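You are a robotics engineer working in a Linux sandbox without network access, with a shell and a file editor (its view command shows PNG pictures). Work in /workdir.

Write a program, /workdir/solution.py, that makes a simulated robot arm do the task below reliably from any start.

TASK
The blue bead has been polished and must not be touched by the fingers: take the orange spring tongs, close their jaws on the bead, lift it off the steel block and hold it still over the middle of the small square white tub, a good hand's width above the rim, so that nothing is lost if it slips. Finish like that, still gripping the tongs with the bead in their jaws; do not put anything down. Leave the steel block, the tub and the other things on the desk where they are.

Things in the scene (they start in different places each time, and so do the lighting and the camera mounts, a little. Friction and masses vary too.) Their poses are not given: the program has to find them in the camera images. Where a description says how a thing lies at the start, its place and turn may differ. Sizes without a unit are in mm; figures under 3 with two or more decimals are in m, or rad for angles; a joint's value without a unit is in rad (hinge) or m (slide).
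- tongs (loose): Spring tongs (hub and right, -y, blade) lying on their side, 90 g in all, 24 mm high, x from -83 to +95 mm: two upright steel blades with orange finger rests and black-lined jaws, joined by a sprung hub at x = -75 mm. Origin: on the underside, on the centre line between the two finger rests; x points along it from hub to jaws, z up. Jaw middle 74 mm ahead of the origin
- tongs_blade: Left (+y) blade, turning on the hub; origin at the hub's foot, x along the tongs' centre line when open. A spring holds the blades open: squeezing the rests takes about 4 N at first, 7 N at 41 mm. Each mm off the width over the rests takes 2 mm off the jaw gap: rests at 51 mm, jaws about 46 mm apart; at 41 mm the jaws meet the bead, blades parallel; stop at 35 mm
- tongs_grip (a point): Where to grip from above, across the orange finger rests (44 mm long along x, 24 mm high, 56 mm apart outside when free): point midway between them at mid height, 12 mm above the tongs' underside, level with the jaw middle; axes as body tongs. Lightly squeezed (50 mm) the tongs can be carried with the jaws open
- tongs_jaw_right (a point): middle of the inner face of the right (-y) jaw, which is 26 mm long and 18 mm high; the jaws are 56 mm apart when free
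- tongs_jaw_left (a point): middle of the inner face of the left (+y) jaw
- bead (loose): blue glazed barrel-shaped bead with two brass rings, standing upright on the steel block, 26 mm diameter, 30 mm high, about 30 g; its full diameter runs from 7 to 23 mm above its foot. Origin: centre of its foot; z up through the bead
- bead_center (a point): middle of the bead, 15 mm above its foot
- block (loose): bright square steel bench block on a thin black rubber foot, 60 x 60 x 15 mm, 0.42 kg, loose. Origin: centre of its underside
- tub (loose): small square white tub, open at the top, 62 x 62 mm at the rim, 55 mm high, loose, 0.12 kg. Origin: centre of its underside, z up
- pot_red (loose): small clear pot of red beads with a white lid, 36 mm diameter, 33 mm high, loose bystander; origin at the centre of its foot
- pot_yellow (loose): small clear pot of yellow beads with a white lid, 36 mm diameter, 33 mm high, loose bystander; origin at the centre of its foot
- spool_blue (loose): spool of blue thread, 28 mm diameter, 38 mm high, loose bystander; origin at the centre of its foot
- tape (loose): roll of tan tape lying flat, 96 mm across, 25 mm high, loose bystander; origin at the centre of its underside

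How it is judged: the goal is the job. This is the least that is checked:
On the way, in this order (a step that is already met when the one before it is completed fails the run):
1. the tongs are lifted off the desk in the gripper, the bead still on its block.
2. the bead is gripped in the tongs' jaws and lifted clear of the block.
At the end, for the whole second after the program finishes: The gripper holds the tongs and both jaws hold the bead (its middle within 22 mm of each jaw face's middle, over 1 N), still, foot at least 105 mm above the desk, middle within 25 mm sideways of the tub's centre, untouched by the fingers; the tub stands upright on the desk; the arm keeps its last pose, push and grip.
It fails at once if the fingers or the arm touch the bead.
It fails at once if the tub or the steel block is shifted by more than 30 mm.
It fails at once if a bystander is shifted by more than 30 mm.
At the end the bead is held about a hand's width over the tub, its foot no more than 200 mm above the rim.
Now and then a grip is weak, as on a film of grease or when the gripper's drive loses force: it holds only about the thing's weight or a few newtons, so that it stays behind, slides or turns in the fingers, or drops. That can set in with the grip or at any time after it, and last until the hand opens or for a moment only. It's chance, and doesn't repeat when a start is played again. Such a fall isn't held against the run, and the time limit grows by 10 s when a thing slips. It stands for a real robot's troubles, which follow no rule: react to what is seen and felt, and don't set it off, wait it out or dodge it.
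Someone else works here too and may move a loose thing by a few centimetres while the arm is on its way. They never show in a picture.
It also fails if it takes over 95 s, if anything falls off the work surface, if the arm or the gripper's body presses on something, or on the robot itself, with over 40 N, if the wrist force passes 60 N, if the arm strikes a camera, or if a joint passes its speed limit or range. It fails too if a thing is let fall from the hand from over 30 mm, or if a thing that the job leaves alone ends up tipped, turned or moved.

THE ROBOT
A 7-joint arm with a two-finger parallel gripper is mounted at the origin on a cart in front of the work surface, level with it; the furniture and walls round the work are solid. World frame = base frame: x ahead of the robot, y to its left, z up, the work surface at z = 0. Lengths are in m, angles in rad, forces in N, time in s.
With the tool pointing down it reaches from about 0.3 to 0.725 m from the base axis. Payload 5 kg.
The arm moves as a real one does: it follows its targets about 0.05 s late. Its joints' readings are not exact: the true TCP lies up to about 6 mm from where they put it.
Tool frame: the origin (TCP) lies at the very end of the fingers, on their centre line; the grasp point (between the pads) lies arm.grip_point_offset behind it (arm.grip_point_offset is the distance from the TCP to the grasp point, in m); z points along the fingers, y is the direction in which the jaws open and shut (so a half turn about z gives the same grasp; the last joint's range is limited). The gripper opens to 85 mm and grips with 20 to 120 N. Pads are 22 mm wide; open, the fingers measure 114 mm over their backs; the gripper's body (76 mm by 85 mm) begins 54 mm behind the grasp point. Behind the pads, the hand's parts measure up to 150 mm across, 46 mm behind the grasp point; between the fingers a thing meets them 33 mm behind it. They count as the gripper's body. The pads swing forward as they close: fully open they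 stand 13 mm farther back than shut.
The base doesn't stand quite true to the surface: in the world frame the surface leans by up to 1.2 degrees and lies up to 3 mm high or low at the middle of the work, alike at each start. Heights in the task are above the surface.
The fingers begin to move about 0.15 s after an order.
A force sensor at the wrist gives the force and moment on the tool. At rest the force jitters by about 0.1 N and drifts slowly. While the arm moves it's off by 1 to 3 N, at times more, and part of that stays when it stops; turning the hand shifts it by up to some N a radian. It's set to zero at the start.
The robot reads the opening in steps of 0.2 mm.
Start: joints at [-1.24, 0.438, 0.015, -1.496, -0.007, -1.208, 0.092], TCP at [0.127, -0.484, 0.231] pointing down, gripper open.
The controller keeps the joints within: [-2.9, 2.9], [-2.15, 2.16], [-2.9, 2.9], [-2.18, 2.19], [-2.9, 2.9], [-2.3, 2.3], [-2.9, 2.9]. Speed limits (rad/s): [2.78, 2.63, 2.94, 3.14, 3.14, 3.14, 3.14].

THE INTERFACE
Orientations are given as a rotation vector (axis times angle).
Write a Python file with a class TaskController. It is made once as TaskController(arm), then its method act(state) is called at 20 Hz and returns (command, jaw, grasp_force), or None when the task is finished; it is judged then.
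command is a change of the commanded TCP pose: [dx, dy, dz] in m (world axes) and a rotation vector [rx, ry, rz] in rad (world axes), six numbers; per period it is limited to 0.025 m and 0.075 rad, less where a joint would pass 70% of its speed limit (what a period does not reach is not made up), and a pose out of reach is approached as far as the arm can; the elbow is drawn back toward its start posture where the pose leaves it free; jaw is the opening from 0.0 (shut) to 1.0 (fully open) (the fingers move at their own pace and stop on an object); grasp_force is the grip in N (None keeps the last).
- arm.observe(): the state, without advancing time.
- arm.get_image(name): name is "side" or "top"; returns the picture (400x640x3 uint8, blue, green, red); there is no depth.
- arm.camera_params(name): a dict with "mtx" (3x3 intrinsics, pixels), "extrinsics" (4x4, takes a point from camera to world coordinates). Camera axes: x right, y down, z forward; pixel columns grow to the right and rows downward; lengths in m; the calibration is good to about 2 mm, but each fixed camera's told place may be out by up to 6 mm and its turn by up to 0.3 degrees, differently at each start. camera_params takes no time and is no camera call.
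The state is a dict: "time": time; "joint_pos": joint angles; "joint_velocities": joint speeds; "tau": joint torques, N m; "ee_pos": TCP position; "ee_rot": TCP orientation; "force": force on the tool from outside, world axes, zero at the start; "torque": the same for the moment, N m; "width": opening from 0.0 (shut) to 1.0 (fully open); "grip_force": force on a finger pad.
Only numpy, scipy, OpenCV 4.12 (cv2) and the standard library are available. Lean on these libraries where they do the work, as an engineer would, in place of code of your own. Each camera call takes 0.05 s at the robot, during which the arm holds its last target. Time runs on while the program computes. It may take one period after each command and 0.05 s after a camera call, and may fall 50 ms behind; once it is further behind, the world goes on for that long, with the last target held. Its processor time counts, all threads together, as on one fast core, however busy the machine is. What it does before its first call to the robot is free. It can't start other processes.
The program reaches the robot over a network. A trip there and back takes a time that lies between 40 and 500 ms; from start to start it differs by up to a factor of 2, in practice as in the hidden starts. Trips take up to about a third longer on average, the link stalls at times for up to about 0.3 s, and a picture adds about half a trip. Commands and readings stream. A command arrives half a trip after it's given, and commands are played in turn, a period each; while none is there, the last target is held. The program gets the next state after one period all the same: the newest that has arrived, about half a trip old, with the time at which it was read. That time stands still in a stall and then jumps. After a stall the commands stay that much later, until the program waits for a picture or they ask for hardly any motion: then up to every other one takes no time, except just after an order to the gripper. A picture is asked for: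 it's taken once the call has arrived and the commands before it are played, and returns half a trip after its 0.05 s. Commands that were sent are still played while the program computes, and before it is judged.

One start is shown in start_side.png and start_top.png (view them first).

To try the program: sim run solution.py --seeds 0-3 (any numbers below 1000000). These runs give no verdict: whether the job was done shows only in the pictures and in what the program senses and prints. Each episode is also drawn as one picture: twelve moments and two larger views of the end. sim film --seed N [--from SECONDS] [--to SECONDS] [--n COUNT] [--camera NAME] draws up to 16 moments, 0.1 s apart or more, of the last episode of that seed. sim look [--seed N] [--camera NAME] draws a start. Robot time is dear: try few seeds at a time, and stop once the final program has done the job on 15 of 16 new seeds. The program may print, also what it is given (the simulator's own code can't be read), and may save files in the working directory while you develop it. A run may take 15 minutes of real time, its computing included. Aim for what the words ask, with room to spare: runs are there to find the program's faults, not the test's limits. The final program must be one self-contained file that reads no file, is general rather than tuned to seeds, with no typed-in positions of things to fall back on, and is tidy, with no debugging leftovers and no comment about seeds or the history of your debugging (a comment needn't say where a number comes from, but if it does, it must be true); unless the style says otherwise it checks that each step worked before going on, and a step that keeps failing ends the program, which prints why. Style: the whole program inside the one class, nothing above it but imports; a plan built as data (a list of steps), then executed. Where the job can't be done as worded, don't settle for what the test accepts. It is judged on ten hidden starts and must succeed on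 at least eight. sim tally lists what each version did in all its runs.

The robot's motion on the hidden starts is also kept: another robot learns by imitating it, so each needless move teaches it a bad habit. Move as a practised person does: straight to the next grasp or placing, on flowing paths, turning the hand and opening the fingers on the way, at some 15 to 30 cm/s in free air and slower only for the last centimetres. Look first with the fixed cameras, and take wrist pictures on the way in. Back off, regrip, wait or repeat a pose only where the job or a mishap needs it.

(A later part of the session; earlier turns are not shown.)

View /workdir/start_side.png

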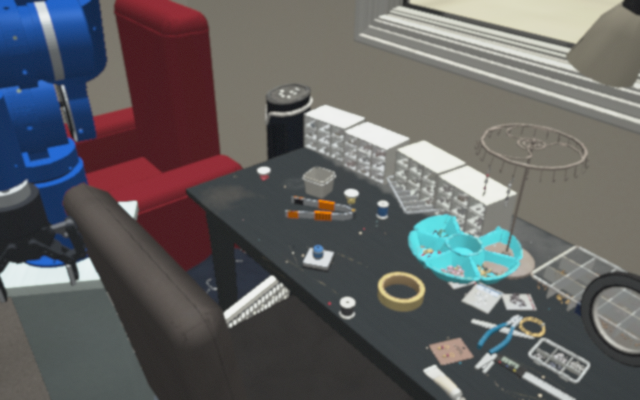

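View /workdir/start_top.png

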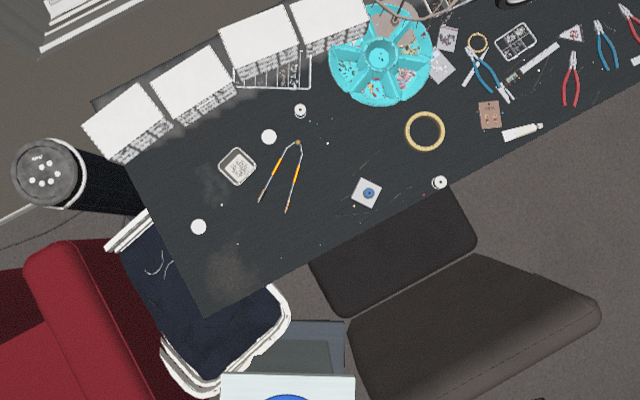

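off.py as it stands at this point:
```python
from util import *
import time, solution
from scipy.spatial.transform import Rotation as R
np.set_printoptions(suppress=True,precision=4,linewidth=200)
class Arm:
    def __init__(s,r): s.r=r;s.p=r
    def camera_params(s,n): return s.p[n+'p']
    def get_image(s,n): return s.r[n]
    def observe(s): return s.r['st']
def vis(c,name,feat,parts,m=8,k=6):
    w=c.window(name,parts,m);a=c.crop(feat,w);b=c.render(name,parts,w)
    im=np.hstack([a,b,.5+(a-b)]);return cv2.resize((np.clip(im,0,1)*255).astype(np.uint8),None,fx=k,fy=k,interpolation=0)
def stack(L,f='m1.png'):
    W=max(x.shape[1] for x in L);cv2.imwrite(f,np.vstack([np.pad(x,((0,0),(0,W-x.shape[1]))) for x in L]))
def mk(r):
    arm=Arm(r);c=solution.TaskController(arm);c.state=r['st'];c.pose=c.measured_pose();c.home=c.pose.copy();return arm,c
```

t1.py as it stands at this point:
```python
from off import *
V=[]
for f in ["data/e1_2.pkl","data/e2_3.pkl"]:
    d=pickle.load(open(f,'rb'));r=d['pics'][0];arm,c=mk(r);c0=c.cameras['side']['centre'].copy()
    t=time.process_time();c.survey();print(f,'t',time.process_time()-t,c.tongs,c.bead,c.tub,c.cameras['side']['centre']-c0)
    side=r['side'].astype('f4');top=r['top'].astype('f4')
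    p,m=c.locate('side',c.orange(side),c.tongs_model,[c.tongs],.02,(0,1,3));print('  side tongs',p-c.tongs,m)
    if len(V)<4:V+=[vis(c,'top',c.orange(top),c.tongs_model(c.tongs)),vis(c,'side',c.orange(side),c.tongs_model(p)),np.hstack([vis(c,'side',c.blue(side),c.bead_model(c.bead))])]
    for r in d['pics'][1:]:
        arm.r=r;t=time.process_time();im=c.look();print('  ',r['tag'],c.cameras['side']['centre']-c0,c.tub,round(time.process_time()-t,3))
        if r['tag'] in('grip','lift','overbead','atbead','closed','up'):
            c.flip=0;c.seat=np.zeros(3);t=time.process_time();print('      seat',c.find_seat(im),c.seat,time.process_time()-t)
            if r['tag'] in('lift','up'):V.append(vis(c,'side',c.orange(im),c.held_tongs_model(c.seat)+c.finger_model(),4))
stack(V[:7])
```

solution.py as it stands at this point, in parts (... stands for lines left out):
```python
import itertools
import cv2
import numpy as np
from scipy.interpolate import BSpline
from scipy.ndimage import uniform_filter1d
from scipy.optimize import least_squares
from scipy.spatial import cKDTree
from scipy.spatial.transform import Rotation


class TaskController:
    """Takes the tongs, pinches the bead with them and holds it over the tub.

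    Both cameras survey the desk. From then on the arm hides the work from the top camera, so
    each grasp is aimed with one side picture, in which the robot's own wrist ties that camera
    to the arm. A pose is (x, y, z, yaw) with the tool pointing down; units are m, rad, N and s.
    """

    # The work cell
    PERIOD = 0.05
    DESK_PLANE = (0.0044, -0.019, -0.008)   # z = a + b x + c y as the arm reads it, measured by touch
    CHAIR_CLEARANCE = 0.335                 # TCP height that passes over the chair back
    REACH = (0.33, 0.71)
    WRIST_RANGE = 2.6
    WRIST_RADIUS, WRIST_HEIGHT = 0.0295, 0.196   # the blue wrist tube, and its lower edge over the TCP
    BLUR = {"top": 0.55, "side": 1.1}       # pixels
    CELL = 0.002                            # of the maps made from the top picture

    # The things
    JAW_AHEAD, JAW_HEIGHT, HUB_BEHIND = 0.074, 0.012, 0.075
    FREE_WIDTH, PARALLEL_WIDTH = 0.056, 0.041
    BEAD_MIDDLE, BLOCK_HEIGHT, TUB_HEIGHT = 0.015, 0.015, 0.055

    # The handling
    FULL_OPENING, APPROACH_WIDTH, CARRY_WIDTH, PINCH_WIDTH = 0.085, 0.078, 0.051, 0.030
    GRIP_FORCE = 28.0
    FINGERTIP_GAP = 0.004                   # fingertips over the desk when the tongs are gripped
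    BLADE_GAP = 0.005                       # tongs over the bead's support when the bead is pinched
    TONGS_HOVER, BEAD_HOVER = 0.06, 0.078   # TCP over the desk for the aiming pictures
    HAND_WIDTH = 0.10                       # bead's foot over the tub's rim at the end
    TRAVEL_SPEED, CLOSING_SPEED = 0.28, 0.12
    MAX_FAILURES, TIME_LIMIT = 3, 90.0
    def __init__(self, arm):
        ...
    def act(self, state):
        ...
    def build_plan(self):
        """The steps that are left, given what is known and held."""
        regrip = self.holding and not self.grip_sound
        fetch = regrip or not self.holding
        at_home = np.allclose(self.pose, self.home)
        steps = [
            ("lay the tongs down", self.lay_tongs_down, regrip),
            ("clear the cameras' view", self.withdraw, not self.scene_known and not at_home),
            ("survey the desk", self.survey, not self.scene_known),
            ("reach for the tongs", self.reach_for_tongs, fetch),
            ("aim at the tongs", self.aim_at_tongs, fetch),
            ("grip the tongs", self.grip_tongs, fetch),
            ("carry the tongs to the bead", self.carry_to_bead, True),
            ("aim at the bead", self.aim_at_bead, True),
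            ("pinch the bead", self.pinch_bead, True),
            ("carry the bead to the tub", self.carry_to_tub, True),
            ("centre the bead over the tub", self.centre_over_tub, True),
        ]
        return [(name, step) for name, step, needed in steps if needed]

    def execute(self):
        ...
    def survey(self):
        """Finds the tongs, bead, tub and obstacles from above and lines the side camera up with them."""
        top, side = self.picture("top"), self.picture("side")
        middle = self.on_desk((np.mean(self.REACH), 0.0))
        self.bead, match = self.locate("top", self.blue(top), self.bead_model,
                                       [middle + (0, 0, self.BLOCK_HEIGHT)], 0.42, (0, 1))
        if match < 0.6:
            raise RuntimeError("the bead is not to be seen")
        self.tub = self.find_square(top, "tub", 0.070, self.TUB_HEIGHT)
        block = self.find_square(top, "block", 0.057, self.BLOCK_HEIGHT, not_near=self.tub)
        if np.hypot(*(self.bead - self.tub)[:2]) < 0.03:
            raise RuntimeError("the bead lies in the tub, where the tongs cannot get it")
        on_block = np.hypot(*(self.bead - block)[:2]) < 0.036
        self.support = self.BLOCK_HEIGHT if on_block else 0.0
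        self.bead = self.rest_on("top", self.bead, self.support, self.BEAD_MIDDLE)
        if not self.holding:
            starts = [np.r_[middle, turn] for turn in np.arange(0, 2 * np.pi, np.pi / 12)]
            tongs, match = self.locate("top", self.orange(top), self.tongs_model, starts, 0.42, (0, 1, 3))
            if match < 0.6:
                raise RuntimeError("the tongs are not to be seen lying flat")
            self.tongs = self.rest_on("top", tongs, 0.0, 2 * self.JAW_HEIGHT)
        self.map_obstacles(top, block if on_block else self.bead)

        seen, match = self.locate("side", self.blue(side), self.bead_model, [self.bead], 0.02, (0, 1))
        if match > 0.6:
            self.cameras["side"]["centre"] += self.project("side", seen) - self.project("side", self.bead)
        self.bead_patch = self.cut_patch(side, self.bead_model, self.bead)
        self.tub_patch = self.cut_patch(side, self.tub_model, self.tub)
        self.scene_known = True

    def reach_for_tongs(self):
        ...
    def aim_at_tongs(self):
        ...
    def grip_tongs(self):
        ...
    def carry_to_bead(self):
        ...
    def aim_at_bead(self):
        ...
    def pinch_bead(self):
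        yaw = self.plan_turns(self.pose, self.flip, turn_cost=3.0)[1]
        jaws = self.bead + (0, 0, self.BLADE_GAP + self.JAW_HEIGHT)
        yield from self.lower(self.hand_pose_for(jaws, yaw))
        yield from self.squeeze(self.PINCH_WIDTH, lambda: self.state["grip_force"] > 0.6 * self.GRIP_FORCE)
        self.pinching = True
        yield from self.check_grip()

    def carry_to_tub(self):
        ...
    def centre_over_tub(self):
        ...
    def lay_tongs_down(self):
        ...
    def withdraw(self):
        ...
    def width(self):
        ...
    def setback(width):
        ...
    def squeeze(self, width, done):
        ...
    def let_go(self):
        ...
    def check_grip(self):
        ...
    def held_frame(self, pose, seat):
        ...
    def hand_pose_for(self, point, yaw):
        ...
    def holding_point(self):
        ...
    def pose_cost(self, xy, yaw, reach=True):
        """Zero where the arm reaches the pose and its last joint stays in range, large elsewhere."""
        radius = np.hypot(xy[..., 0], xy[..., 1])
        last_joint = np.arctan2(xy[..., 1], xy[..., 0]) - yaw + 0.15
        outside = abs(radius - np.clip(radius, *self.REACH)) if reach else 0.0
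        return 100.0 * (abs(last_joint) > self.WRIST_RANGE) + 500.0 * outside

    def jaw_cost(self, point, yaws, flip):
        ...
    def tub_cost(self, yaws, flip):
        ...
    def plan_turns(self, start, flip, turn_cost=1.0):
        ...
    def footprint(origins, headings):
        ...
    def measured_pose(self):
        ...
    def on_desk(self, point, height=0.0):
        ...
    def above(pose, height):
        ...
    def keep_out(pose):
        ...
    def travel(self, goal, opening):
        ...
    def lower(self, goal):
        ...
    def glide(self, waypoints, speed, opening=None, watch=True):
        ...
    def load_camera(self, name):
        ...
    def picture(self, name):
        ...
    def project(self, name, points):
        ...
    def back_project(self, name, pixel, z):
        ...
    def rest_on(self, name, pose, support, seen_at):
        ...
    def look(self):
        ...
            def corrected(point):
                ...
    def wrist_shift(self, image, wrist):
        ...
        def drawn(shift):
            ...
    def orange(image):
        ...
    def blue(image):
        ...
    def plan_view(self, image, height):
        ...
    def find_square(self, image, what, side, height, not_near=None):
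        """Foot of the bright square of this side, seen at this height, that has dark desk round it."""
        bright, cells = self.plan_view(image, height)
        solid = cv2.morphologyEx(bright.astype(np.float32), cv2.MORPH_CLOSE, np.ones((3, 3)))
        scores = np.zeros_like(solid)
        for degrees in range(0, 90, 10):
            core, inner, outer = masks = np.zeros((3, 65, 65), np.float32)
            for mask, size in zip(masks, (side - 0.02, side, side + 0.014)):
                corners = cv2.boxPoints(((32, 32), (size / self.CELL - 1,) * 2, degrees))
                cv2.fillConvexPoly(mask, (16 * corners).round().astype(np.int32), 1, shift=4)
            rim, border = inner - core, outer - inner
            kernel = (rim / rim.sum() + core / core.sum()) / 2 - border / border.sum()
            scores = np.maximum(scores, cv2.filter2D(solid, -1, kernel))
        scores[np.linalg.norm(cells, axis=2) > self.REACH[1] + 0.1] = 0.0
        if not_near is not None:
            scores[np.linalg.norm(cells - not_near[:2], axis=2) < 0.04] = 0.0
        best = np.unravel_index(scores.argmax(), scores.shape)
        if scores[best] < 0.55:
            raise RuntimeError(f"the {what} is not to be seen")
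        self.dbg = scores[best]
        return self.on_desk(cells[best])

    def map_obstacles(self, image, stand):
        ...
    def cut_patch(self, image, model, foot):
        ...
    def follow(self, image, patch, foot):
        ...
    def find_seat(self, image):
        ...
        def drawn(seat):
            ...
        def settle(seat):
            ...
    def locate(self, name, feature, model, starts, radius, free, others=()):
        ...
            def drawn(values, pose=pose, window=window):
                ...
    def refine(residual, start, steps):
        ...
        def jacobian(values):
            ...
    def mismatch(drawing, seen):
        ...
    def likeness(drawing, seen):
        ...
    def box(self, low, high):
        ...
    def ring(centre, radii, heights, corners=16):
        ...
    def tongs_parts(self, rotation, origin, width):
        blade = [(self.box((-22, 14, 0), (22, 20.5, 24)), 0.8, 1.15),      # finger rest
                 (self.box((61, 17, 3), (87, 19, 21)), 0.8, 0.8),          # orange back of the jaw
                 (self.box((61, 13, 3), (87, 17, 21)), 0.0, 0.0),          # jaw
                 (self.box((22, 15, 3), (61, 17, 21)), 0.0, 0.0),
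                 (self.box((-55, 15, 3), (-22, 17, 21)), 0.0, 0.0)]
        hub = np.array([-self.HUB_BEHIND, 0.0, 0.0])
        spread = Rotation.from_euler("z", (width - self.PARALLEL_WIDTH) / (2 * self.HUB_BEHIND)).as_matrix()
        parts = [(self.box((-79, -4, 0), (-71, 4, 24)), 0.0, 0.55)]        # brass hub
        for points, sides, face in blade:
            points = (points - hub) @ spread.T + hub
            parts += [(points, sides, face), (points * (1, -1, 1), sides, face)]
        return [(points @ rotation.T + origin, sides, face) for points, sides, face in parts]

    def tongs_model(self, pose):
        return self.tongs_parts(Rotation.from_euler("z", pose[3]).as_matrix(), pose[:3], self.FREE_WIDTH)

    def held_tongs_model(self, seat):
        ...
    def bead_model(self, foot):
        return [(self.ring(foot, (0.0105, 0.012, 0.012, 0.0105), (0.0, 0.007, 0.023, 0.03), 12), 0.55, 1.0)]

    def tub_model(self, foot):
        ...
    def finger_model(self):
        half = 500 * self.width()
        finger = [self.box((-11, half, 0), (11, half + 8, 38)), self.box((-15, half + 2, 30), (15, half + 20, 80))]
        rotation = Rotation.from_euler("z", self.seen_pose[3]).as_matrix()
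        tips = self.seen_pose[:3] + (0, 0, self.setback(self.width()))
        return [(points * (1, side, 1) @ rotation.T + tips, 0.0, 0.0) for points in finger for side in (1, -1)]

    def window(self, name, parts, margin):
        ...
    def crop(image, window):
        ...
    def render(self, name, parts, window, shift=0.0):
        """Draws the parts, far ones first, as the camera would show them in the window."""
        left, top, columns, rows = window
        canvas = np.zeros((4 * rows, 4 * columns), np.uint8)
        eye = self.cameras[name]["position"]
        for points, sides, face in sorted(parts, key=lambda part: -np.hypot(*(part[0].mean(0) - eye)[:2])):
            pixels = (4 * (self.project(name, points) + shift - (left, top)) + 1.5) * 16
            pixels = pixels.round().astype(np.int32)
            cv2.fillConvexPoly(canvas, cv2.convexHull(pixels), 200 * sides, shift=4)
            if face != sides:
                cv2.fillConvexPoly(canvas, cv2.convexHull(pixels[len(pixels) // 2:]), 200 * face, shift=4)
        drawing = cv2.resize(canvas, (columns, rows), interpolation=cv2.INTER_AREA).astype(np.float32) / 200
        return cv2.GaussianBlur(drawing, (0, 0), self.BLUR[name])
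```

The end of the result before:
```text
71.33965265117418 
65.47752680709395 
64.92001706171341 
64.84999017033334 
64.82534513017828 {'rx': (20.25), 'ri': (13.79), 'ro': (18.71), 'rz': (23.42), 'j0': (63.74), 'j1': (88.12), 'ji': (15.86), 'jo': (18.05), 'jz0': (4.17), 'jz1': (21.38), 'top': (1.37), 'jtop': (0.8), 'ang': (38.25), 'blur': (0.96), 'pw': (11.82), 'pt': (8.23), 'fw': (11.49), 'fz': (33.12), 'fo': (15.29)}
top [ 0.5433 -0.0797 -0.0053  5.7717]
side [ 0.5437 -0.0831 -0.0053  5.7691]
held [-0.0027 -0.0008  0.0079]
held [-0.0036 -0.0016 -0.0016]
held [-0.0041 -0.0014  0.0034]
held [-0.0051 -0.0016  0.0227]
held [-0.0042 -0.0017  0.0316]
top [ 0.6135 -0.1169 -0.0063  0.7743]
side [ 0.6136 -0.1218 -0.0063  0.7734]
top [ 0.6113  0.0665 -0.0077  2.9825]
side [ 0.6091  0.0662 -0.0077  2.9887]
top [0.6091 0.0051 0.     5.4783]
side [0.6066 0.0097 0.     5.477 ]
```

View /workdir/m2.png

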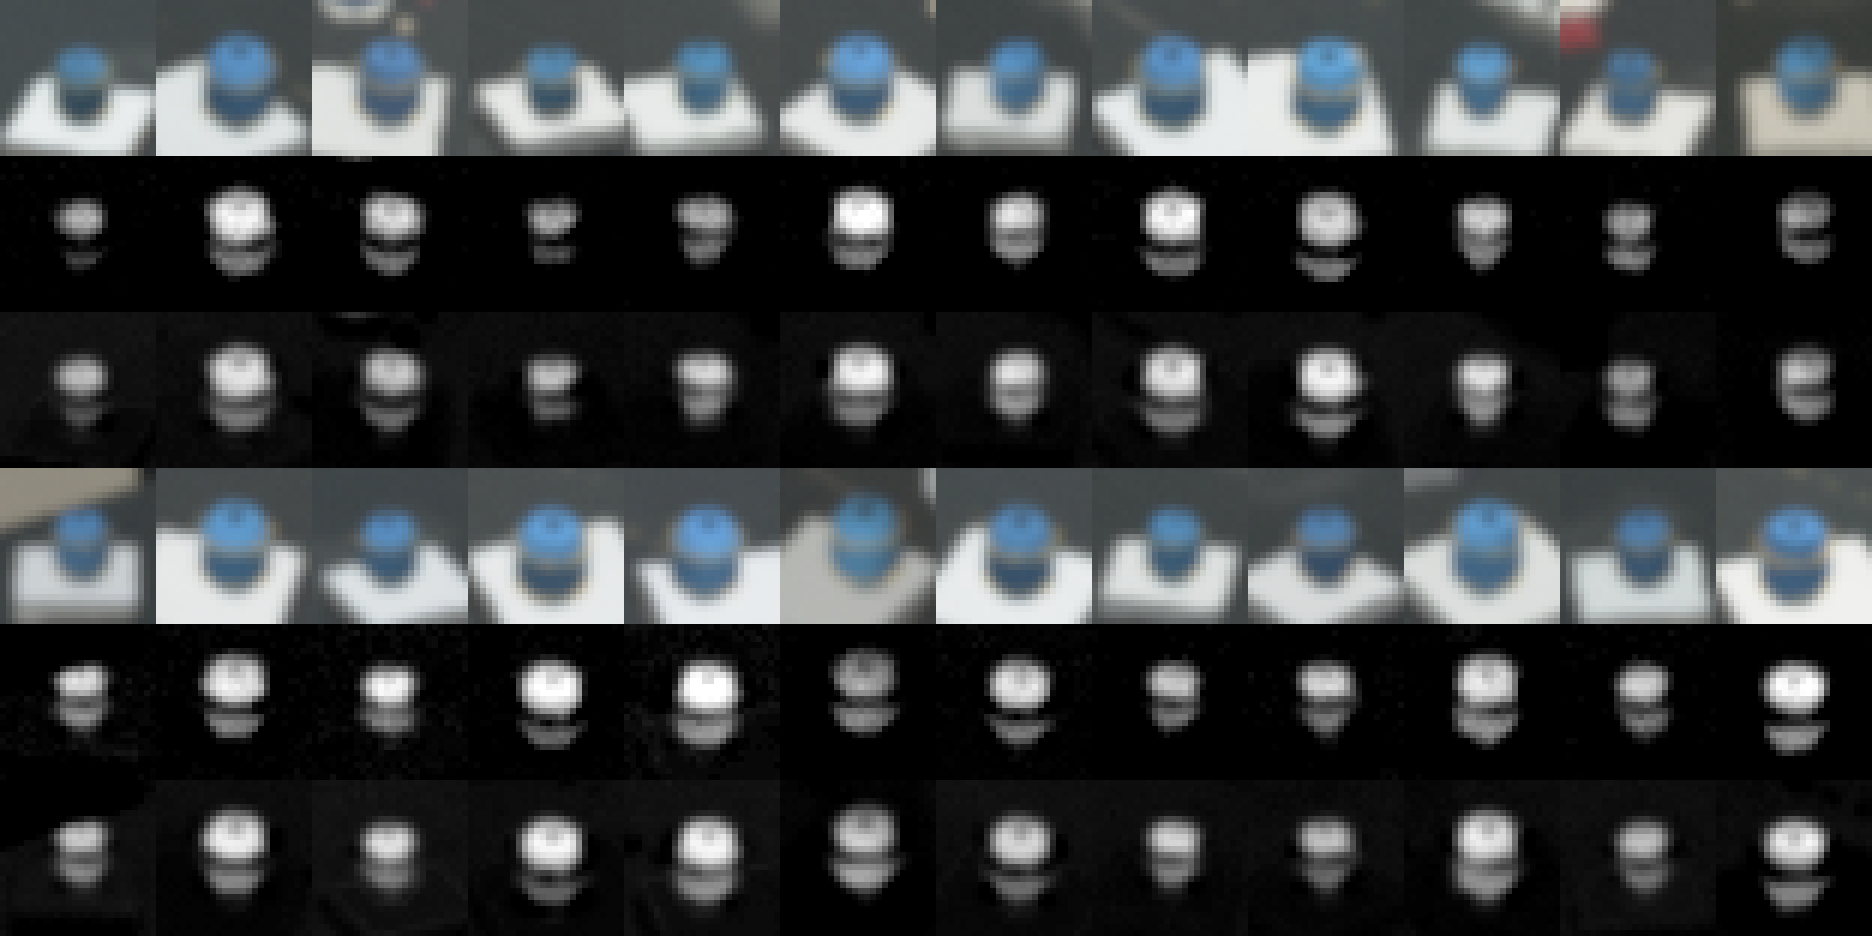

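```bash
cd /workdir; python3 - <<'E'
s=open('/workdir/solution.py').read()
a=s.index("        blade = [(self.box");b=s.index("        hub = np.array([-self.HUB")
s=s[:a]+'''        blade = [(self.box((-20.5, 15.2, 0), (20.5, 20.1, 23.5)), 0.8, 1.25),    # finger rest
                 (self.box((63.5, 18.6, 4), (88, 20.8, 21.4)), 0.8, 0.8),        # orange back of the jaw
                 (self.box((63.5, 14, 3), (88, 18.6, 21)), 0.0, 0.0),            # jaw
                 (self.box((22, 17, 3), (62, 19, 21)), 0.0, 0.0),                # steel
                 (self.box((-55, 16, 3), (-22, 18, 21)), 0.0, 0.0)]
'''+s[b:]
s=s.replace("0.0, 0.55)]        # brass hub","0.0, 0.55)]              # brass hub")
s=s.replace('''        return self.tongs_parts(Rotation.from_euler("z", pose[3]).as_matrix(), pose[:3], self.FREE_WIDTH)''','''        lean = Rotation.from_rotvec((self.DESK_PLANE[2], -self.DESK_PLANE[1], 0.0))
        return self.tongs_parts((lean * Rotation.from_euler("z", pose[3])).as_matrix(), pose[:3], self.FREE_WIDTH)''')
s=s.replace('''        return [(self.ring(foot, (0.0105, 0.012, 0.012, 0.0105), (0.0, 0.007, 0.023, 0.03), 12), 0.55, 1.0)]''','''        return [(self.ring(foot, (0.010, 0.012), (0.007, 0.020)), 0.5, 0.5),
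                (self.ring(foot, 0.013, (0.020, 0.022)), 0.0, 0.0),              # brass ring
                (self.ring(foot, (0.0115, 0.009), (0.023, 0.030)), 0.8, 1.0)]''')
s=s.replace("finger = [self.box((-11, half, 0), (11, half + 8, 38)), self.box((-15, half + 2, 30), (15, half + 20, 80))]","finger = [self.box((-11.5, half, 0), (11.5, half + 8, 38)),\n                  self.box((-12, half + 2, 33), (12, half + 16, 80))]")
s=s.replace("-np.hypot(*(part[0].mean(0) - eye)[:2])):","-np.hypot(*(part[0].mean(0) - eye)[:2]).round(5)):")
s=s.replace('"side": 1.1}','"side": 1.0}').replace("(side - 0.02, side,","(side - 0.012, side,")
s=s.replace("0.074, 0.012, 0.075","0.075, 0.012, 0.075")
open('/workdir/solution.py','w').write(s)
E
cat > t2.py <<'E'
from off import *
base=pickle.load(open('data/e1_2.pkl','rb'))['pics'][0]
O=[]
for s in range(100,160):
    r=dict(base,top=cv2.imread(f'looks/top_{s}.png'),side=cv2.imread(f'looks/side_{s}.png'));arm,c=mk(r)
    M=[];lo=c.locate;fs=c.find_square
    def l2(*a,**k):
        o=lo(*a,**k);M.append(round(float(o[1]),2));return o
    def f2(*a,**k):
        o=fs(*a,**k);M.append(round(float(c.dbg),2));return o
    c.locate=l2;c.find_square=f2
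    try:
        c.survey();t=time.process_time()
        c.travel=lambda g,o:(setattr(c,'goal',g) or ())
        list(c.reach_for_tongs());g=c.goal;cost,y2=c.plan_turns(g,c.flip);t=time.process_time()-t
        ys=y2+np.arange(-3.2,3.21,.1);y3=ys[np.argmin(abs(ys-y2)+c.tub_cost(ys,c.flip))]
        h=c.jaw_cost(c.bead,np.array([y2]),c.flip)[0];fp=c.footprint(h,np.array([y2-c.flip]))[0]
        h3=c.jaw_cost(c.tub,np.array([y3]),c.flip)[0];f3=c.footprint(h3,np.array([y3-c.flip]))[0]
        f1=c.footprint(c.tongs[None,:2],c.tongs[3:])[0]
        print(s,M[:4],c.support,'yaws',np.array([g[3],y2,y3]).round(1),'head',round((y2-c.flip+np.pi)%(2*np.pi)-np.pi,2),'cost %.1f room %.3f r %.2f %.2f %.2f'%(cost,c.obstacles.query(fp)[0].min(),np.hypot(*g[:2]),np.hypot(*h[0]),np.hypot(*h3[0])),round(t,2))
        im=r['top'].copy()
        for P,col in((c.obstacles.data[:-1],(0,0,255)),(fp,(0,255,0)),(f3,(255,0,255)),(f1,(0,255,255))):
            for u in c.project('top',np.c_[P,np.full(len(P),.02)]).round().astype(int): cv2.circle(im,tuple(map(int,u)),0 if col==(0,0,255) else 1,col,-1)
        O.append(im[70:300,160:470])
    except RuntimeError as e: print(s,M,e)
cv2.imwrite('m2.png',np.vstack([np.hstack(O[i:i+6]) for i in range(0,36,6)]))
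E
python3 t2.py;  sed -i 's/^for f in .*/for f in ["data\/e1_2.pkl"]+sorted(glob.glob("data\/e2*")):/' t1.py; python3 t1.py | grep -v ' t \['
```

View /workdir/m2.png

```text
100 [0.93, 0.76, 0.85, 0.96] 0.015 yaws [-1.9  0.3  0.3] head 0.29 cost 2.2 room 0.037 r 0.61 0.51 0.64 0.05
101 [0.94, 0.84, 0.93, 0.96] 0.015 yaws [-0.2 -0.2 -0.2] head -0.19 cost 0.0 room 0.041 r 0.62 0.59 0.63 0.02
102 [0.94, 0.84, 0.9, 0.96] 0.015 yaws [-0.   2.5  2.5] head -0.66 cost 3.2 room 0.023 r 0.56 0.66 0.68 0.03
103 [0.93, 0.85, 0.9, 0.92] 0.015 yaws [-1.3  0.1  0.1] head 0.05 cost 1.4 room 0.035 r 0.54 0.58 0.61 0.05
104 [0.94, 0.74, 0.83, 0.95] 0.015 yaws [-1.6 -0.8 -0.8] head -0.77 cost 0.8 room 0.061 r 0.65 0.67 0.60 0.03
105 [0.94, 0.8, 0.87, 0.91] 0.015 yaws [0.1 0.1 0.1] head 0.11 cost 0.2 room 0.032 r 0.60 0.63 0.59 0.02
106 [0.96, 0.81, 0.84, 0.97] 0.015 yaws [-1.3 -0.8 -0.7] head -0.81 cost 0.6 room 0.050 r 0.50 0.67 0.47 0.05
107 [0.95, 0.84, 0.91, 0.95] 0.015 yaws [-1.8 -0.8 -0.7] head -0.83 cost 1.1 room 0.070 r 0.66 0.58 0.54 0.04
108 [0.94, 0.74, 0.87, 0.95] 0.015 yaws [-1.  -0.6 -0.6] head -0.62 cost 1.0 room 0.025 r 0.65 0.64 0.50 0.03
109 [0.96, 0.74, 0.87, 0.91] 0.015 yaws [-2.1 -0.6 -0.6] head -0.61 cost 1.5 room 0.038 r 0.62 0.65 0.64 0.04
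110 [0.94, 0.79, 0.87, 0.97] 0.015 yaws [-1.1 -0.3 -0.3] head -0.25 cost 0.8 room 0.037 r 0.51 0.49 0.57 0.05
111 [0.93, 0.77, 0.93, 0.97] 0.015 yaws [ 1.7 -0.  -0. ] head -0.01 cost 1.7 room 0.035 r 0.63 0.49 0.65 0.05
112 [0.95, 0.81, 0.91, 0.95] 0.015 yaws [-1.  -0.7 -0.7] head -0.67 cost 0.3 room 0.034 r 0.55 0.49 0.62 0.05
113 [0.94, 0.86, 0.9, 0.92] 0.015 yaws [0.1 0.1 0.1] head 0.05 cost 0.0 room 0.054 r 0.53 0.61 0.64 0.01
114 [0.95, 0.81, 0.88, 0.93] 0.015 yaws [-2.4  0.1  0.1] head 0.07 cost 2.5 room 0.041 r 0.61 0.57 0.61 0.03
115 [0.95, 0.81, 0.89, 0.96] 0.015 yaws [0.4 2.2 2.4] head -0.89 cost 2.4 room 0.028 r 0.60 0.63 0.47 0.02
116 [0.95, 0.8, 0.93, 0.93] 0.015 yaws [0.5 0.4 0.4] head 0.35 cost 0.1 room 0.049 r 0.57 0.62 0.49 0.02
117 [0.93, 0.89, 0.87, 0.96] 0.015 yaws [1.4 0.4 0.4] head 0.35 cost 1.0 room 0.069 r 0.67 0.58 0.53 0.02
118 [0.94, 0.85, 0.87, 0.96] 0.015 yaws [-0.7 -0.7 -0.7] head -0.69 cost 0.0 room 0.069 r 0.52 0.58 0.63 0.04
119 [0.94, 0.82, 0.89, 0.95] 0.015 yaws [-1.1  2.3  2.3] head -0.81 cost 3.4 room 0.038 r 0.60 0.65 0.64 0.04
120 [0.94, 0.82, 0.9, 0.92] 0.015 yaws [1.4 0.3 0.3] head 0.31 cost 1.1 room 0.039 r 0.49 0.54 0.61 0.05
121 [0.94, 0.83, 0.94, 0.97] 0.015 yaws [-0.4  2.3  2.3] head -0.87 cost 2.8 room 0.056 r 0.62 0.64 0.67 0.02
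122 [0.94, 0.8, 0.88, 0.97] 0.015 yaws [-1.1 -0.8 -0.8] head -0.79 cost 0.4 room 0.033 r 0.58 0.62 0.68 0.04
123 [0.93, 0.79, 0.85, 0.97] 0.015 yaws [-1.9 -0.5 -0.5] head -0.45 cost 1.4 room 0.035 r 0.68 0.63 0.59 0.02
124 [0.94, 0.81, 0.87, 0.96] 0.015 yaws [2.1 0.4 0.4] head 0.38 cost 1.7 room 0.038 r 0.59 0.62 0.54 0.04
125 [0.93, 0.57, 0.88, 0.95] 0.015 yaws [0.7 0.3 0.3] head 0.33 cost 0.4 room 0.060 r 0.63 0.67 0.57 0.03
126 [0.95, 0.77, 0.86, 0.95] 0.015 yaws [0.4 0.4 2.3] head -2.72 cost 1.9 room 0.052 r 0.61 0.66 0.63 0.02
127 [0.95, 0.81, 0.88, 0.96] 0.015 yaws [0.3 0.4 0.3] head 0.39 cost 0.2 room 0.036 r 0.52 0.51 0.64 0.02
128 [0.95, 0.76, 0.85, 0.96] 0.015 yaws [1.3 0.4 0.4] head -2.73 cost 1.6 room 0.023 r 0.67 0.64 0.70 0.03
129 [0.95, 0.75, 0.86, 0.95] 0.015 yaws [ 0.3 -0.1 -0.1] head 3.03 cost 0.4 room 0.042 r 0.63 0.69 0.71 0.03
130 [0.96, 0.85, 0.86, 0.84] 0.015 yaws [-0.7  2.3  2.3] head -0.83 cost 3.7 room 0.023 r 0.65 0.66 0.65 0.03
131 [0.95, 0.83, 0.95, 0.93] 0.015 yaws [-1.2 -0.8  2.2] head 2.37 cost 3.5 room 0.059 r 0.63 0.67 0.65 0.05
132 [0.95, 0.82, 0.9, 0.96] 0.015 yaws [0.3 0.3 0.3] head 0.34 cost 0.0 room 0.047 r 0.55 0.65 0.66 0.02
133 [0.94, 0.84, 0.91, 0.97] 0.015 yaws [0.6 2.3 2.5] head -0.89 cost 1.9 room 0.054 r 0.63 0.65 0.58 0.03
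134 [0.94, 0.79, 0.84, 0.96] 0.015 yaws [-2.5 -0.6 -0.6] head -0.63 cost 1.9 room 0.036 r 0.64 0.60 0.63 0.04
135 [0.92, 0.87, 0.9, 0.97] 0.015 yaws [-0.8 -1.2 -0.7] head -1.21 cost 5.8 room 0.018 r 0.58 0.69 0.52 0.02
136 [0.93, 0.87, 0.91, 0.96] 0.015 yaws [0.2 0.2 0.2] head 0.25 cost 0.0 room 0.129 r 0.53 0.52 0.53 0.03
137 [0.94, 0.78, 0.83, 0.93] 0.015 yaws [0.  0.3 0.3] head 0.33 cost 0.3 room 0.041 r 0.65 0.49 0.54 0.03
138 [0.94, 0.83, 0.91, 0.97] 0.015 yaws [-1.4 -0.8 -0.8] head -0.79 cost 0.6 room 0.087 r 0.61 0.54 0.62 0.04
139 [0.95, 0.83, 0.92, 0.94] 0.015 yaws [-1.1 -0.9 -0.8] head 2.27 cost 1.6 room 0.014 r 0.55 0.71 0.68 0.04
140 [0.95, 0.79, 0.85, 0.96] 0.015 yaws [-0.8 -0.8 -1. ] head 2.31 cost 3.5 room 0.052 r 0.67 0.71 0.71 0.02
141 [0.94, 0.78, 0.96, 0.97] 0.015 yaws [0.9 2.5 2.5] head -0.67 cost 1.6 room 0.091 r 0.57 0.47 0.69 0.03
142 [0.96, 0.79, 0.87, 0.87] 0.015 yaws [0.3 0.3 0.3] head 0.31 cost 0.0 room 0.058 r 0.50 0.52 0.52 0.04
143 [0.93, 0.87, 0.93, 0.96] 0.015 yaws [-0.7 -0.7 -0.7] head -0.74 cost 0.0 room 0.055 r 0.50 0.63 0.66 0.02
144 [0.95, 0.85, 0.89, 0.97] 0.015 yaws [-2.3 -0.8 -0.7] head -0.8 cost 1.6 room 0.055 r 0.66 0.62 0.54 0.04
145 [0.95, 0.83, 0.93, 0.9] 0.015 yaws [-0.3  2.3  2.4] head -0.85 cost 2.7 room 0.052 r 0.65 0.64 0.68 0.03
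146 [0.93, 0.78, 0.95, 0.97] 0.015 yaws [1.4 0.3 0.3] head 0.34 cost 1.1 room 0.038 r 0.53 0.66 0.55 0.02
147 [0.95, 0.75, 0.91, 0.95] 0.015 yaws [ 0.3 -1.  -0.8] head 2.17 cost 3.7 room 0.033 r 0.64 0.71 0.69 0.03
148 [0.93, 0.86, 0.91, 0.96] 0.015 yaws [ 0.6 -0.1 -0.5] head 3.05 cost 1.1 room 0.036 r 0.66 0.71 0.71 0.02
149 [0.94, 0.85, 0.92, 0.96] 0.015 yaws [1.9 0.4 0.4] head 0.35 cost 1.5 room 0.096 r 0.56 0.49 0.61 0.05
150 [0.95, 0.81, 0.92, 0.95] 0.015 yaws [0.6 2.3 2.4] head -0.86 cost 2.1 room 0.032 r 0.55 0.66 0.57 0.03
151 [0.93, 0.81, 0.85, 0.98] 0.015 yaws [1.9 0.3 0.3] head 0.35 cost 1.6 room 0.039 r 0.67 0.63 0.65 0.04
152 [0.94, 0.82, 0.84, 0.94] 0.015 yaws [0.5 0.4 2.2] head -2.72 cost 2.0 room 0.038 r 0.62 0.66 0.66 0.03
153 [0.94, 0.81, 0.83, 0.97] 0.015 yaws [0.5 0.4 0.4] head -2.76 cost 0.1 room 0.060 r 0.65 0.69 0.70 0.02
154 [0.94, 0.83, 0.87, 0.98] 0.015 yaws [1.6 0.1 0.1] head 0.06 cost 1.5 room 0.035 r 0.62 0.64 0.51 0.03
155 [0.94, 0.79, 0.87, 0.91] 0.015 yaws [1.6 0.4 0.4] head 0.42 cost 1.2 room 0.082 r 0.48 0.58 0.63 0.05
156 [0.93, 0.82, 0.87, 0.97] 0.015 yaws [-0.4  2.3  2.4] head -0.83 cost 2.8 room 0.097 r 0.62 0.62 0.54 0.02
157 [0.94, 0.76, 0.9, 0.96] 0.015 yaws [0.6 0.4 0.4] head 0.37 cost 0.2 room 0.065 r 0.57 0.63 0.54 0.03
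158 [0.94, 0.82, 0.9, 0.97] 0.015 yaws [1.4 0.4 0.4] head 0.36 cost 1.0 room 0.045 r 0.67 0.60 0.54 0.03
159 [0.93, 0.86, 0.93, 0.94] 0.015 yaws [0.3 2.3 2.3] head -0.84 cost 2.0 room 0.094 r 0.59 0.56 0.67 0.03
data/e1_2.pkl t 0.29986855999999995 [ 0.5432 -0.0796 -0.0053  5.7718] [ 0.7144 -0.0505  0.0062] [ 0.66    0.152  -0.0094] [-2.4446 -1.4733]
  side tongs [ 0.0001 -0.0008 -0.     -0.0019] 0.9877421
   hover [-0.6777 -1.98  ] [ 0.6548  0.1505 -0.0093] 0.006
   low [-0.7136 -1.8462] [ 0.6564  0.1497 -0.0094] 0.005
   down [-0.1116 -1.7903] [ 0.654   0.1517 -0.0094] 0.005
   grip [-0.2301 -1.7723] [ 0.6543  0.1517 -0.0094] 0.004
      seat True [-0.0039 -0.0005  0.0126] 0.02220591999999999
   lift [-0.4882 -2.0231] [ 0.6545  0.1492 -0.0093] 0.005
      seat True [-0.0032 -0.0006  0.0074] 0.017507820000000063
   overbead [-0.2736 -2.1079] [ 0.6539  0.1489 -0.0093] 0.004
      seat True [-0.0039 -0.0014 -0.0015] 0.020594659999999987
   atbead [-0.2341 -1.9434] [ 0.654   0.1496 -0.0093] 0.005
      seat True [-0.0043 -0.0013  0.0049] 0.027282469999999837
   closed [-0.1206 -2.0598] [ 0.6536  0.1492 -0.0093] 0.005
      seat True [-0.0055 -0.0015  0.0206] 0.02115046999999981
   up [-0.6729 -2.8192] [ 0.6541  0.1457 -0.0093] 0.005
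      seat True [-0.0045 -0.0017  0.0302] 0.022184860000000084
data/e2_3.pkl t 0.30220869000000006 [ 0.6133 -0.1171 -0.0063  0.7748] [ 0.6797 -0.2367  0.0084] [ 0.636   0.202  -0.0093] [ 0.5049 -2.4856]
  side tongs [-0.0001 -0.0022 -0.     -0.0051] 0.9620967
data/e2_4.pkl t 0.3187819300000001 [ 0.6115  0.0664 -0.0078  2.9827] [ 0.6435 -0.2522  0.0092] [ 0.608   0.174  -0.0085] [4.3017 1.7275]
  side tongs [-0.0022  0.0032 -0.      0.0049] 0.98935634
data/e2_5.pkl t 0.28958568000000007 [ 0.6094  0.0055 -0.0072  5.4769] [ 0.6859 -0.1794  0.0078] [ 0.636   0.208  -0.0093] [-1.5891 -4.0791]
  side tongs [-0.0006 -0.0036 -0.     -0.001 ] 0.98388153
```

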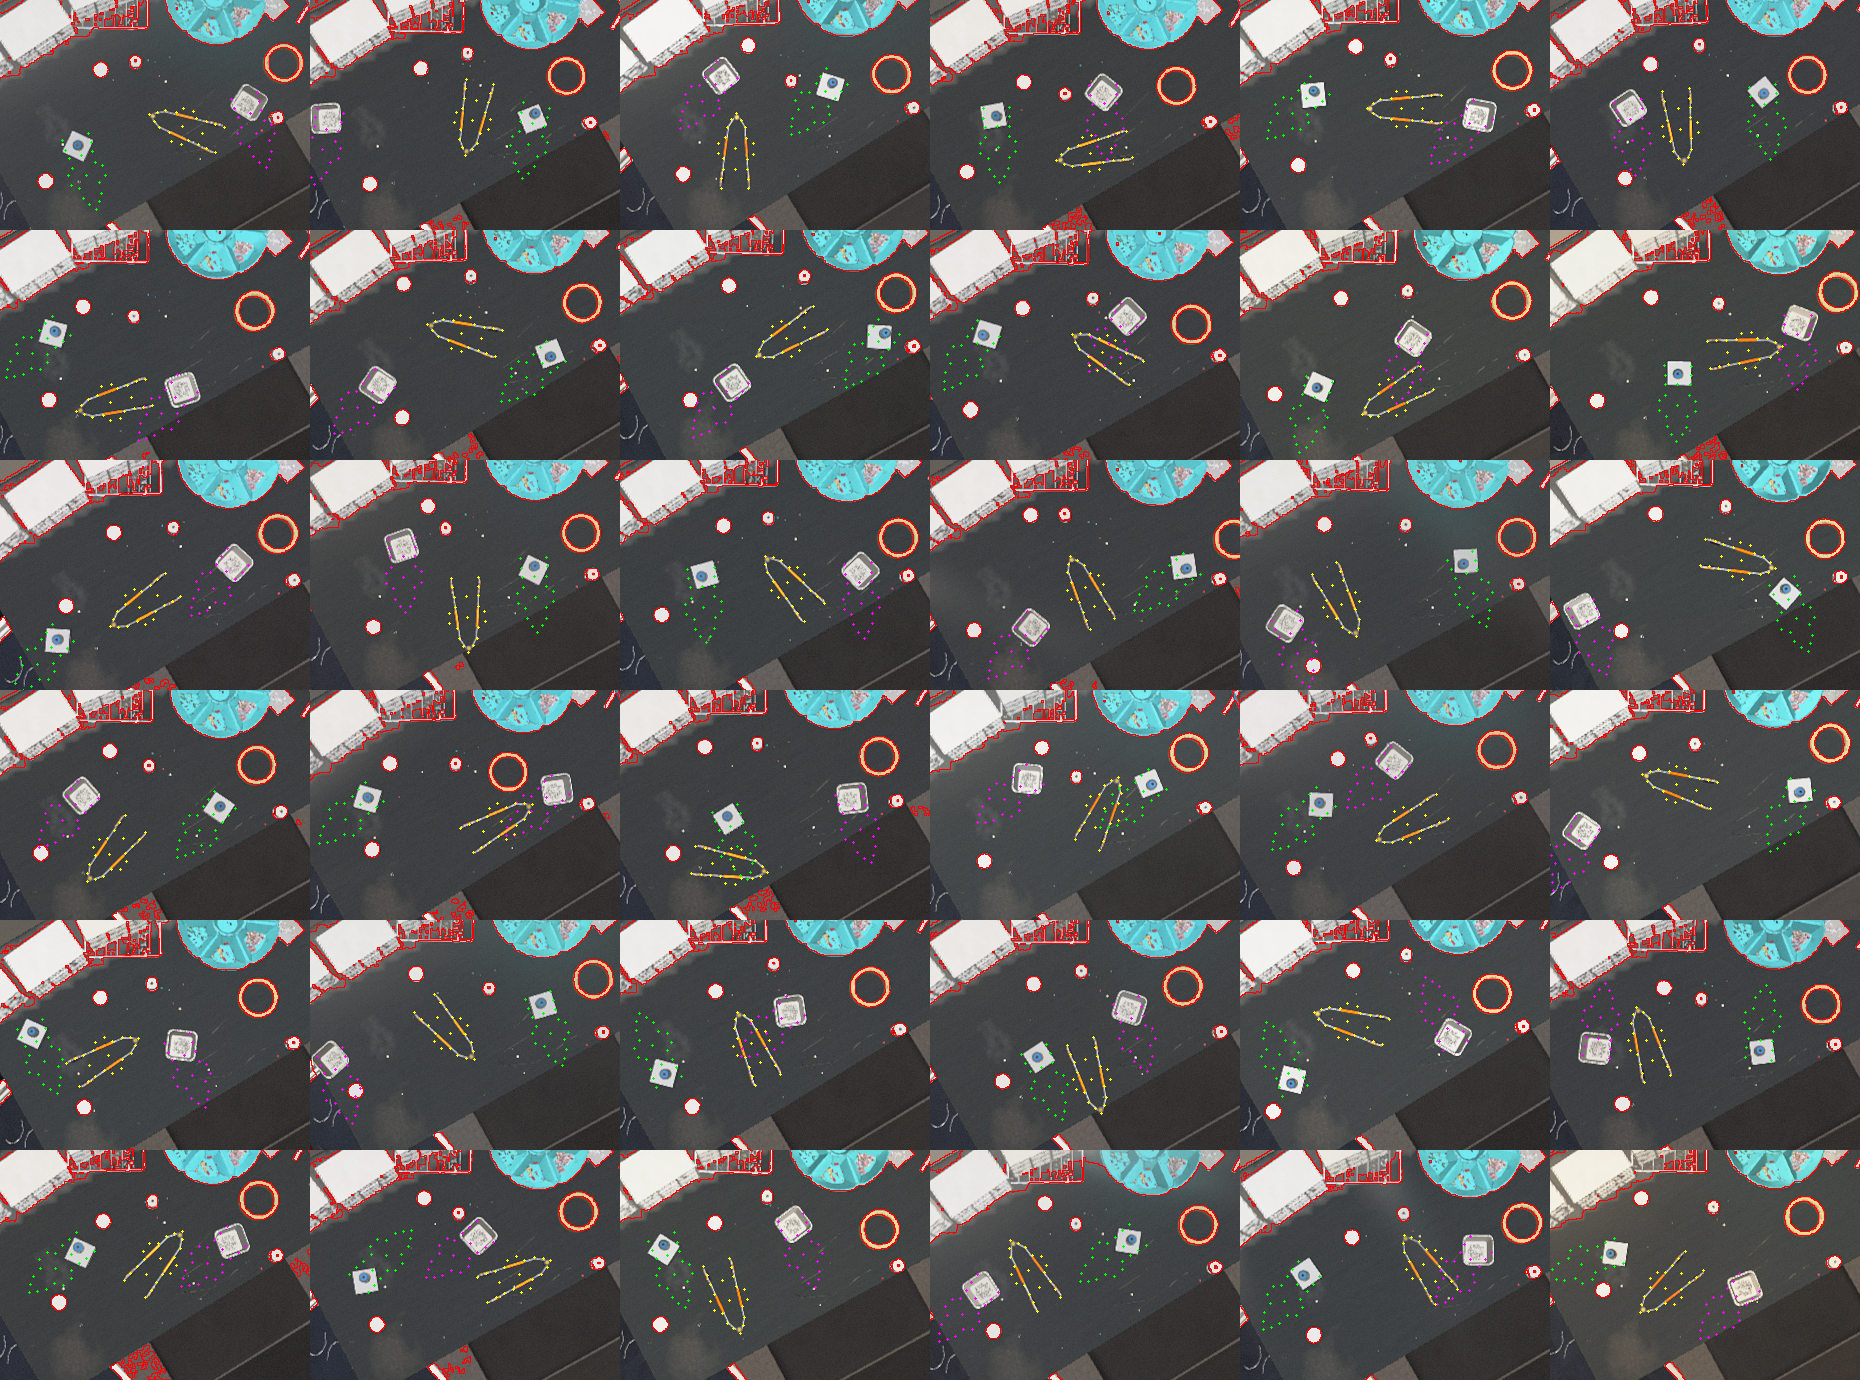

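```bash
cd /workdir; python3 - <<'E'
s=open('/workdir/solution.py').read()
s=s.replace('''        self.tub = self.find_square(top, "tub", 0.070, self.TUB_HEIGHT)
        block = self.find_square(top, "block", 0.057, self.BLOCK_HEIGHT, not_near=self.tub)''','''        block = self.find_square(top, "block", 0.057, self.BLOCK_HEIGHT)
        self.tub = self.find_square(top, "tub", 0.070, self.TUB_HEIGHT, not_near=block)''').replace("scores[best] < 0.55","scores[best] < 0.4")
s=s.replace("        self.dbg = scores[best]\n","")
s=s.replace("REACH = (0.33, 0.71)","REACH = (0.33, 0.70)").replace("self.REACH[1] + 0.1]","self.REACH[1] + 0.11]")
s=s.replace("+ 500.0 * outside","+ 300.0 * outside")
s=s.replace('''turn_cost=3.0)[1]
''','''turn_cost=3.0)[1]
        if abs(yaw - self.pose[3]) > 0.35:
            raise RuntimeError("there is no longer room for the tongs on this side of it")
''')
open('/workdir/solution.py','w').write(s)
E
sed -i 's/M.append(round(float(c.dbg),2));//' t2.py; python3 t2.py | awk '{print $1,$4}' | tr '\n' ' '
cat > devtail.py <<'E'


import pickle, os, time
Base = TaskController
class Tap:
    def __init__(s, arm, o): s.arm, s.o = arm, o
    def camera_params(s, n): return s.arm.camera_params(n)
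    def observe(s):
        st = s.arm.observe(); s.o.pics[-1]['st'] = st; return st
    def get_image(s, n):
        im = s.arm.get_image(n); s.o.pics.append({n: im, 'topp': s.arm.camera_params('top'), 'sidep': s.arm.camera_params('side'), 'tag': s.o.tag}); return im
class TaskController(Base):
    def __init__(s, arm):
        s.pics, s.log, s.tag = [], [], ''
        super().__init__(Tap(arm, s)); np.set_printoptions(suppress=True, precision=4, linewidth=200)
    def build_plan(s):
        def wrap(name, step):
            def go():
                s.tag = name; t = s.state['time']
                yield from step() or ()
                x = {'aim at the tongs': lambda: s.tongs, 'aim at the bead': lambda: (s.bead, s.seat), 'survey the desk': lambda: (s.tongs, s.bead, s.tub), 'centre the bead over the tub': lambda: (s.tub, s.seat, s.pose)}.get(name)
                if x: print(f'  {t:.1f}-{s.state["time"]:.1f} {name} w{s.width()*1000:.1f} f{s.state["grip_force"]:.1f}', x(), 'lag', ((s.measured_pose()-s.pose)*1000).round(1), s.M); s.M.clear()
            return name, go
        s.M = []
        return [wrap(*p) for p in super().build_plan()]
    def locate(s, *a):
        o = super().locate(*a); s.M.append(round(float(o[1]), 2)); return o
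    def follow(s, *a):
        o = super().follow(*a); s.M.append(('f', round(float(o[1]), 2))); return o
    def wrist_shift(s, *a):
        o = super().wrist_shift(*a); s.M.append(None if o is None else o.round(1).tolist()); return o
    def act(s, st):
        r = super().act(st)
        s.log.append(dict(st, cp=s.pose.copy(), op=s.opening, tag=s.tag))
        if r is None:
            s.arm.get_image('side'); s.arm.observe(); s.arm.get_image('top'); s.arm.observe()
            f = f'/workdir/data/r_{time.time():.0f}_{os.getpid()}.pkl'; print(f)
            pickle.dump(dict(log=s.log, pics=s.pics), open(f, 'wb'))
        elif 'INJECT' in globals(): r = INJECT(s, st, r)
        return r
E
cat solution.py devtail.py > dev.py; sim run dev.py --seeds 0-3 | sed 's/array//g'
```

```text
100 0.95] 101 0.99] 102 0.31] 103 0.96] 104 0.98] 105 0.24] 106 0.99] 107 0.98] 108 0.97] 109 0.99] 110 0.96] 111 0.94] 112 0.98] 113 0.98] 114 0.99] 115 0.98] 116 0.99] 117 0.94] 118 0.98] 119 0.99] 120 0.98] 121 0.09] 122 0.99] 123 0.97] 124 0.97] 125 0.96] 126 0.98] 127 0.98] 128 0.97] 129 0.98] 130 0.97] 131 0.99] 132 0.0] 133 0.94] 134 0.98] 135 0.91] 136 0.96] 137 0.99] 138 0.97] 139 0.97] 140 0.52] 141 0.96] 142 0.99] 143 0.32] 144 0.98] 145 0.98] 146 0.88] 147 0.98] 148 0.98] 149 0.97] 150 0.99] 151 0.94] 152 0.97] 153 0.96] 154 0.95] 155 0.98] 156 0.95] 157 0.98] 158 0.98] 159 0.94] seed 0: ran (16.07 s, 0.46 s of it while the program computed)
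  peaks (forces smoothed over 0.04 s; joint_speed as a share of its limit): {'wrist_N': 11.21, 'joint_speed': 0.26}
  printed:
      0.0-0.8 survey the desk w85.1 f0.0 (([ 0.5433, -0.0797, -0.0053,  5.773 ]), ([ 0.7145, -0.0505,  0.0062]), ([ 0.66  ,  0.152 , -0.0094])) lag [ 0. -0. -0. -0.] [0.94, 0.95, 0.98]
      4.8-5.3 aim at the tongs w78.0 f0.0 [ 0.54   -0.0808 -0.0052  5.769 ] lag [ 0.6 -1.5  1.4 -0.3] [[1.5, -0.3], ('f', 0.98), 0.99]
      8.9-9.4 aim at the bead w51.0 f4.3 (([ 0.7078, -0.0524,  0.0064]), ([-0.0038, -0.0031,  0.0155])) lag [-0.9 -1.8  1.4 -1.6] [[1.0, -0.6], ('f', 0.42), ('f', 1.0), 0.98]
      13.2-13.7 centre the bead over the tub w39.7 f28.3 (([ 0.653 ,  0.1491, -0.0093]), ([-0.0054, -0.0024,  0.0432]), ([ 0.5917,  0.1834,  0.1548, -0.5142])) lag [ 0.  -1.4  0.3 -1.5] [[-0.2, -0.0], ('f', 1.0)]
    13.7 s: the bead is held over the tub.
    /workdir/data/r_1799218730_2920.pkl
seed 1: ran (20.12 s, 0.47 s of it while the program computed)
  peaks (forces smoothed over 0.04 s; joint_speed as a share of its limit): {'wrist_N': 9.58, 'joint_speed': 0.4}
  printed:
      0.0-1.0 survey the desk w85.1 f0.0 (([ 0.6115,  0.0665, -0.0078,  2.9828]), ([ 0.6436, -0.2522,  0.0092]), ([ 0.608 ,  0.174 , -0.0085])) lag [-0.  -0.   0.  -0.1] [0.92, 0.96, 0.97]
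      5.5-6.1 aim at the tongs w78.0 f0.0 [ 0.6136  0.0551 -0.0077  2.9825] lag [ 0.8 -1.3  1.8 -0.2] [[-2.5, -2.8], ('f', 0.59), 0.99]
      11.7-12.3 aim at the bead w51.0 f4.4 (([ 0.645 , -0.265 ,  0.0093]), ([ 0.001 , -0.0058, -0.0462])) lag [-0.8 -2.   1.3 -2. ] [[0.5, -0.9], ('f', 0.6), ('f', 0.98), 0.96]
      16.8-17.4 centre the bead over the tub w40.0 f28.2 (([ 0.6115,  0.1583, -0.0085]), ([-0.0009, -0.0027,  0.0034]), ([0.5513, 0.2107, 0.1536, 2.4409])) lag [0.1 1.3 0.8 3.5] [[-0.2, 0.7], ('f', 0.92)]
    17.4 s: the bead is held over the tub.
    /workdir/data/r_1799218732_2922.pkl
seed 2: ran (18.8 s, 0.46 s of it while the program computed)
  peaks (forces smoothed over 0.04 s; joint_speed as a share of its limit): {'wrist_N': 9.73, 'joint_speed': 0.19}; upsets: ['tongs was moved 19 mm at 4.9 s']
  printed:
      0.0-1.2 survey the desk w85.1 f0.0 (([ 0.6095,  0.0053, -0.0072,  5.4779]), ([ 0.6859, -0.1794,  0.0078]), ([ 0.636 ,  0.208 , -0.0093])) lag [-0.   0.  -0.  -0.1] [0.94, 0.96, 0.96]
      5.4-6.1 aim at the tongs w78.0 f0.0 [ 0.6224 -0.0065 -0.0074  5.476 ] lag [ 0.7 -1.1  1.8 -0.5] [[1.3, 0.0], ('f', 0.46), 0.99]
      10.0-10.7 aim at the bead w51.0 f4.3 (([ 0.6806, -0.1806,  0.0079]), ([-0.004 , -0.0035, -0.0071])) lag [-0.4  0.7 -0.2  0.8] [[0.9, -0.6], ('f', 0.61), ('f', 1.0), 0.96]
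      15.2-15.9 centre the bead over the tub w39.7 f28.4 (([ 0.6322,  0.2073, -0.0093]), ([-0.0043, -0.002 ,  0.0219]), ([ 0.5768,  0.2532,  0.1534, -0.7072])) lag [ 0.2 -0.5  0.8 -0.4] [[-0.9, 0.3], ('f', 1.0)]
    15.9 s: the bead is held over the tub.
    /workdir/data/r_1799218733_2921.pkl
seed 3: ran (18.63 s, 0.46 s of it while the program computed)
  peaks (forces smoothed over 0.04 s; joint_speed as a share of its limit): {'wrist_N': 9.98, 'joint_speed': 0.18}; upsets: ['tongs was moved 25 mm at 4.1 s']
  printed:
      0.0-0.8 survey the desk w85.1 f0.0 (([ 0.6134, -0.1169, -0.0063,  0.7763]), ([ 0.6798, -0.2367,  0.0084]), ([ 0.636 ,  0.202 , -0.0093])) lag [-0. -0. -0.  0.] [0.93, 0.95, 0.98]
      5.2-5.7 aim at the tongs w78.0 f0.0 [ 0.5991 -0.0918 -0.0062  0.7757] lag [ 0.4 -1.3  1.5  0.4] [[1.2, 1.6], ('f', 0.55), 0.96]
      9.8-10.2 aim at the bead w51.0 f4.5 (([ 0.6773, -0.2343,  0.0084]), ([ 0.0011, -0.0034,  0.0407])) lag [-1.1 -0.9  0.6 -1.6] [[0.1, -0.8], ('f', 0.67), ('f', 0.97), 0.97]
      14.7-16.3 centre the bead over the tub w40.0 f28.8 (([ 0.6349,  0.2147, -0.0093]), ([ 0.0014, -0.0029,  0.0549]), ([0.5617, 0.194 , 0.1576, 0.2757])) lag [-0.2  0.1  0.2  1. ] [[-0.2, 1.4], ('f', 1.0), [0.0, 0.0], ('f', 1.0)]
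    16.3 s: the bead is held over the tub.
    /workdir/data/r_1799218732_2923.pkl
seed 0 drawn, picture: /workdir/pics/film_10_0.png
seed 1 drawn, picture: /workdir/pics/film_10_1.png
seed 2 drawn, picture: /workdir/pics/film_10_2.png
seed 3 drawn, picture: /workdir/pics/film_10_3.png
4 run
```

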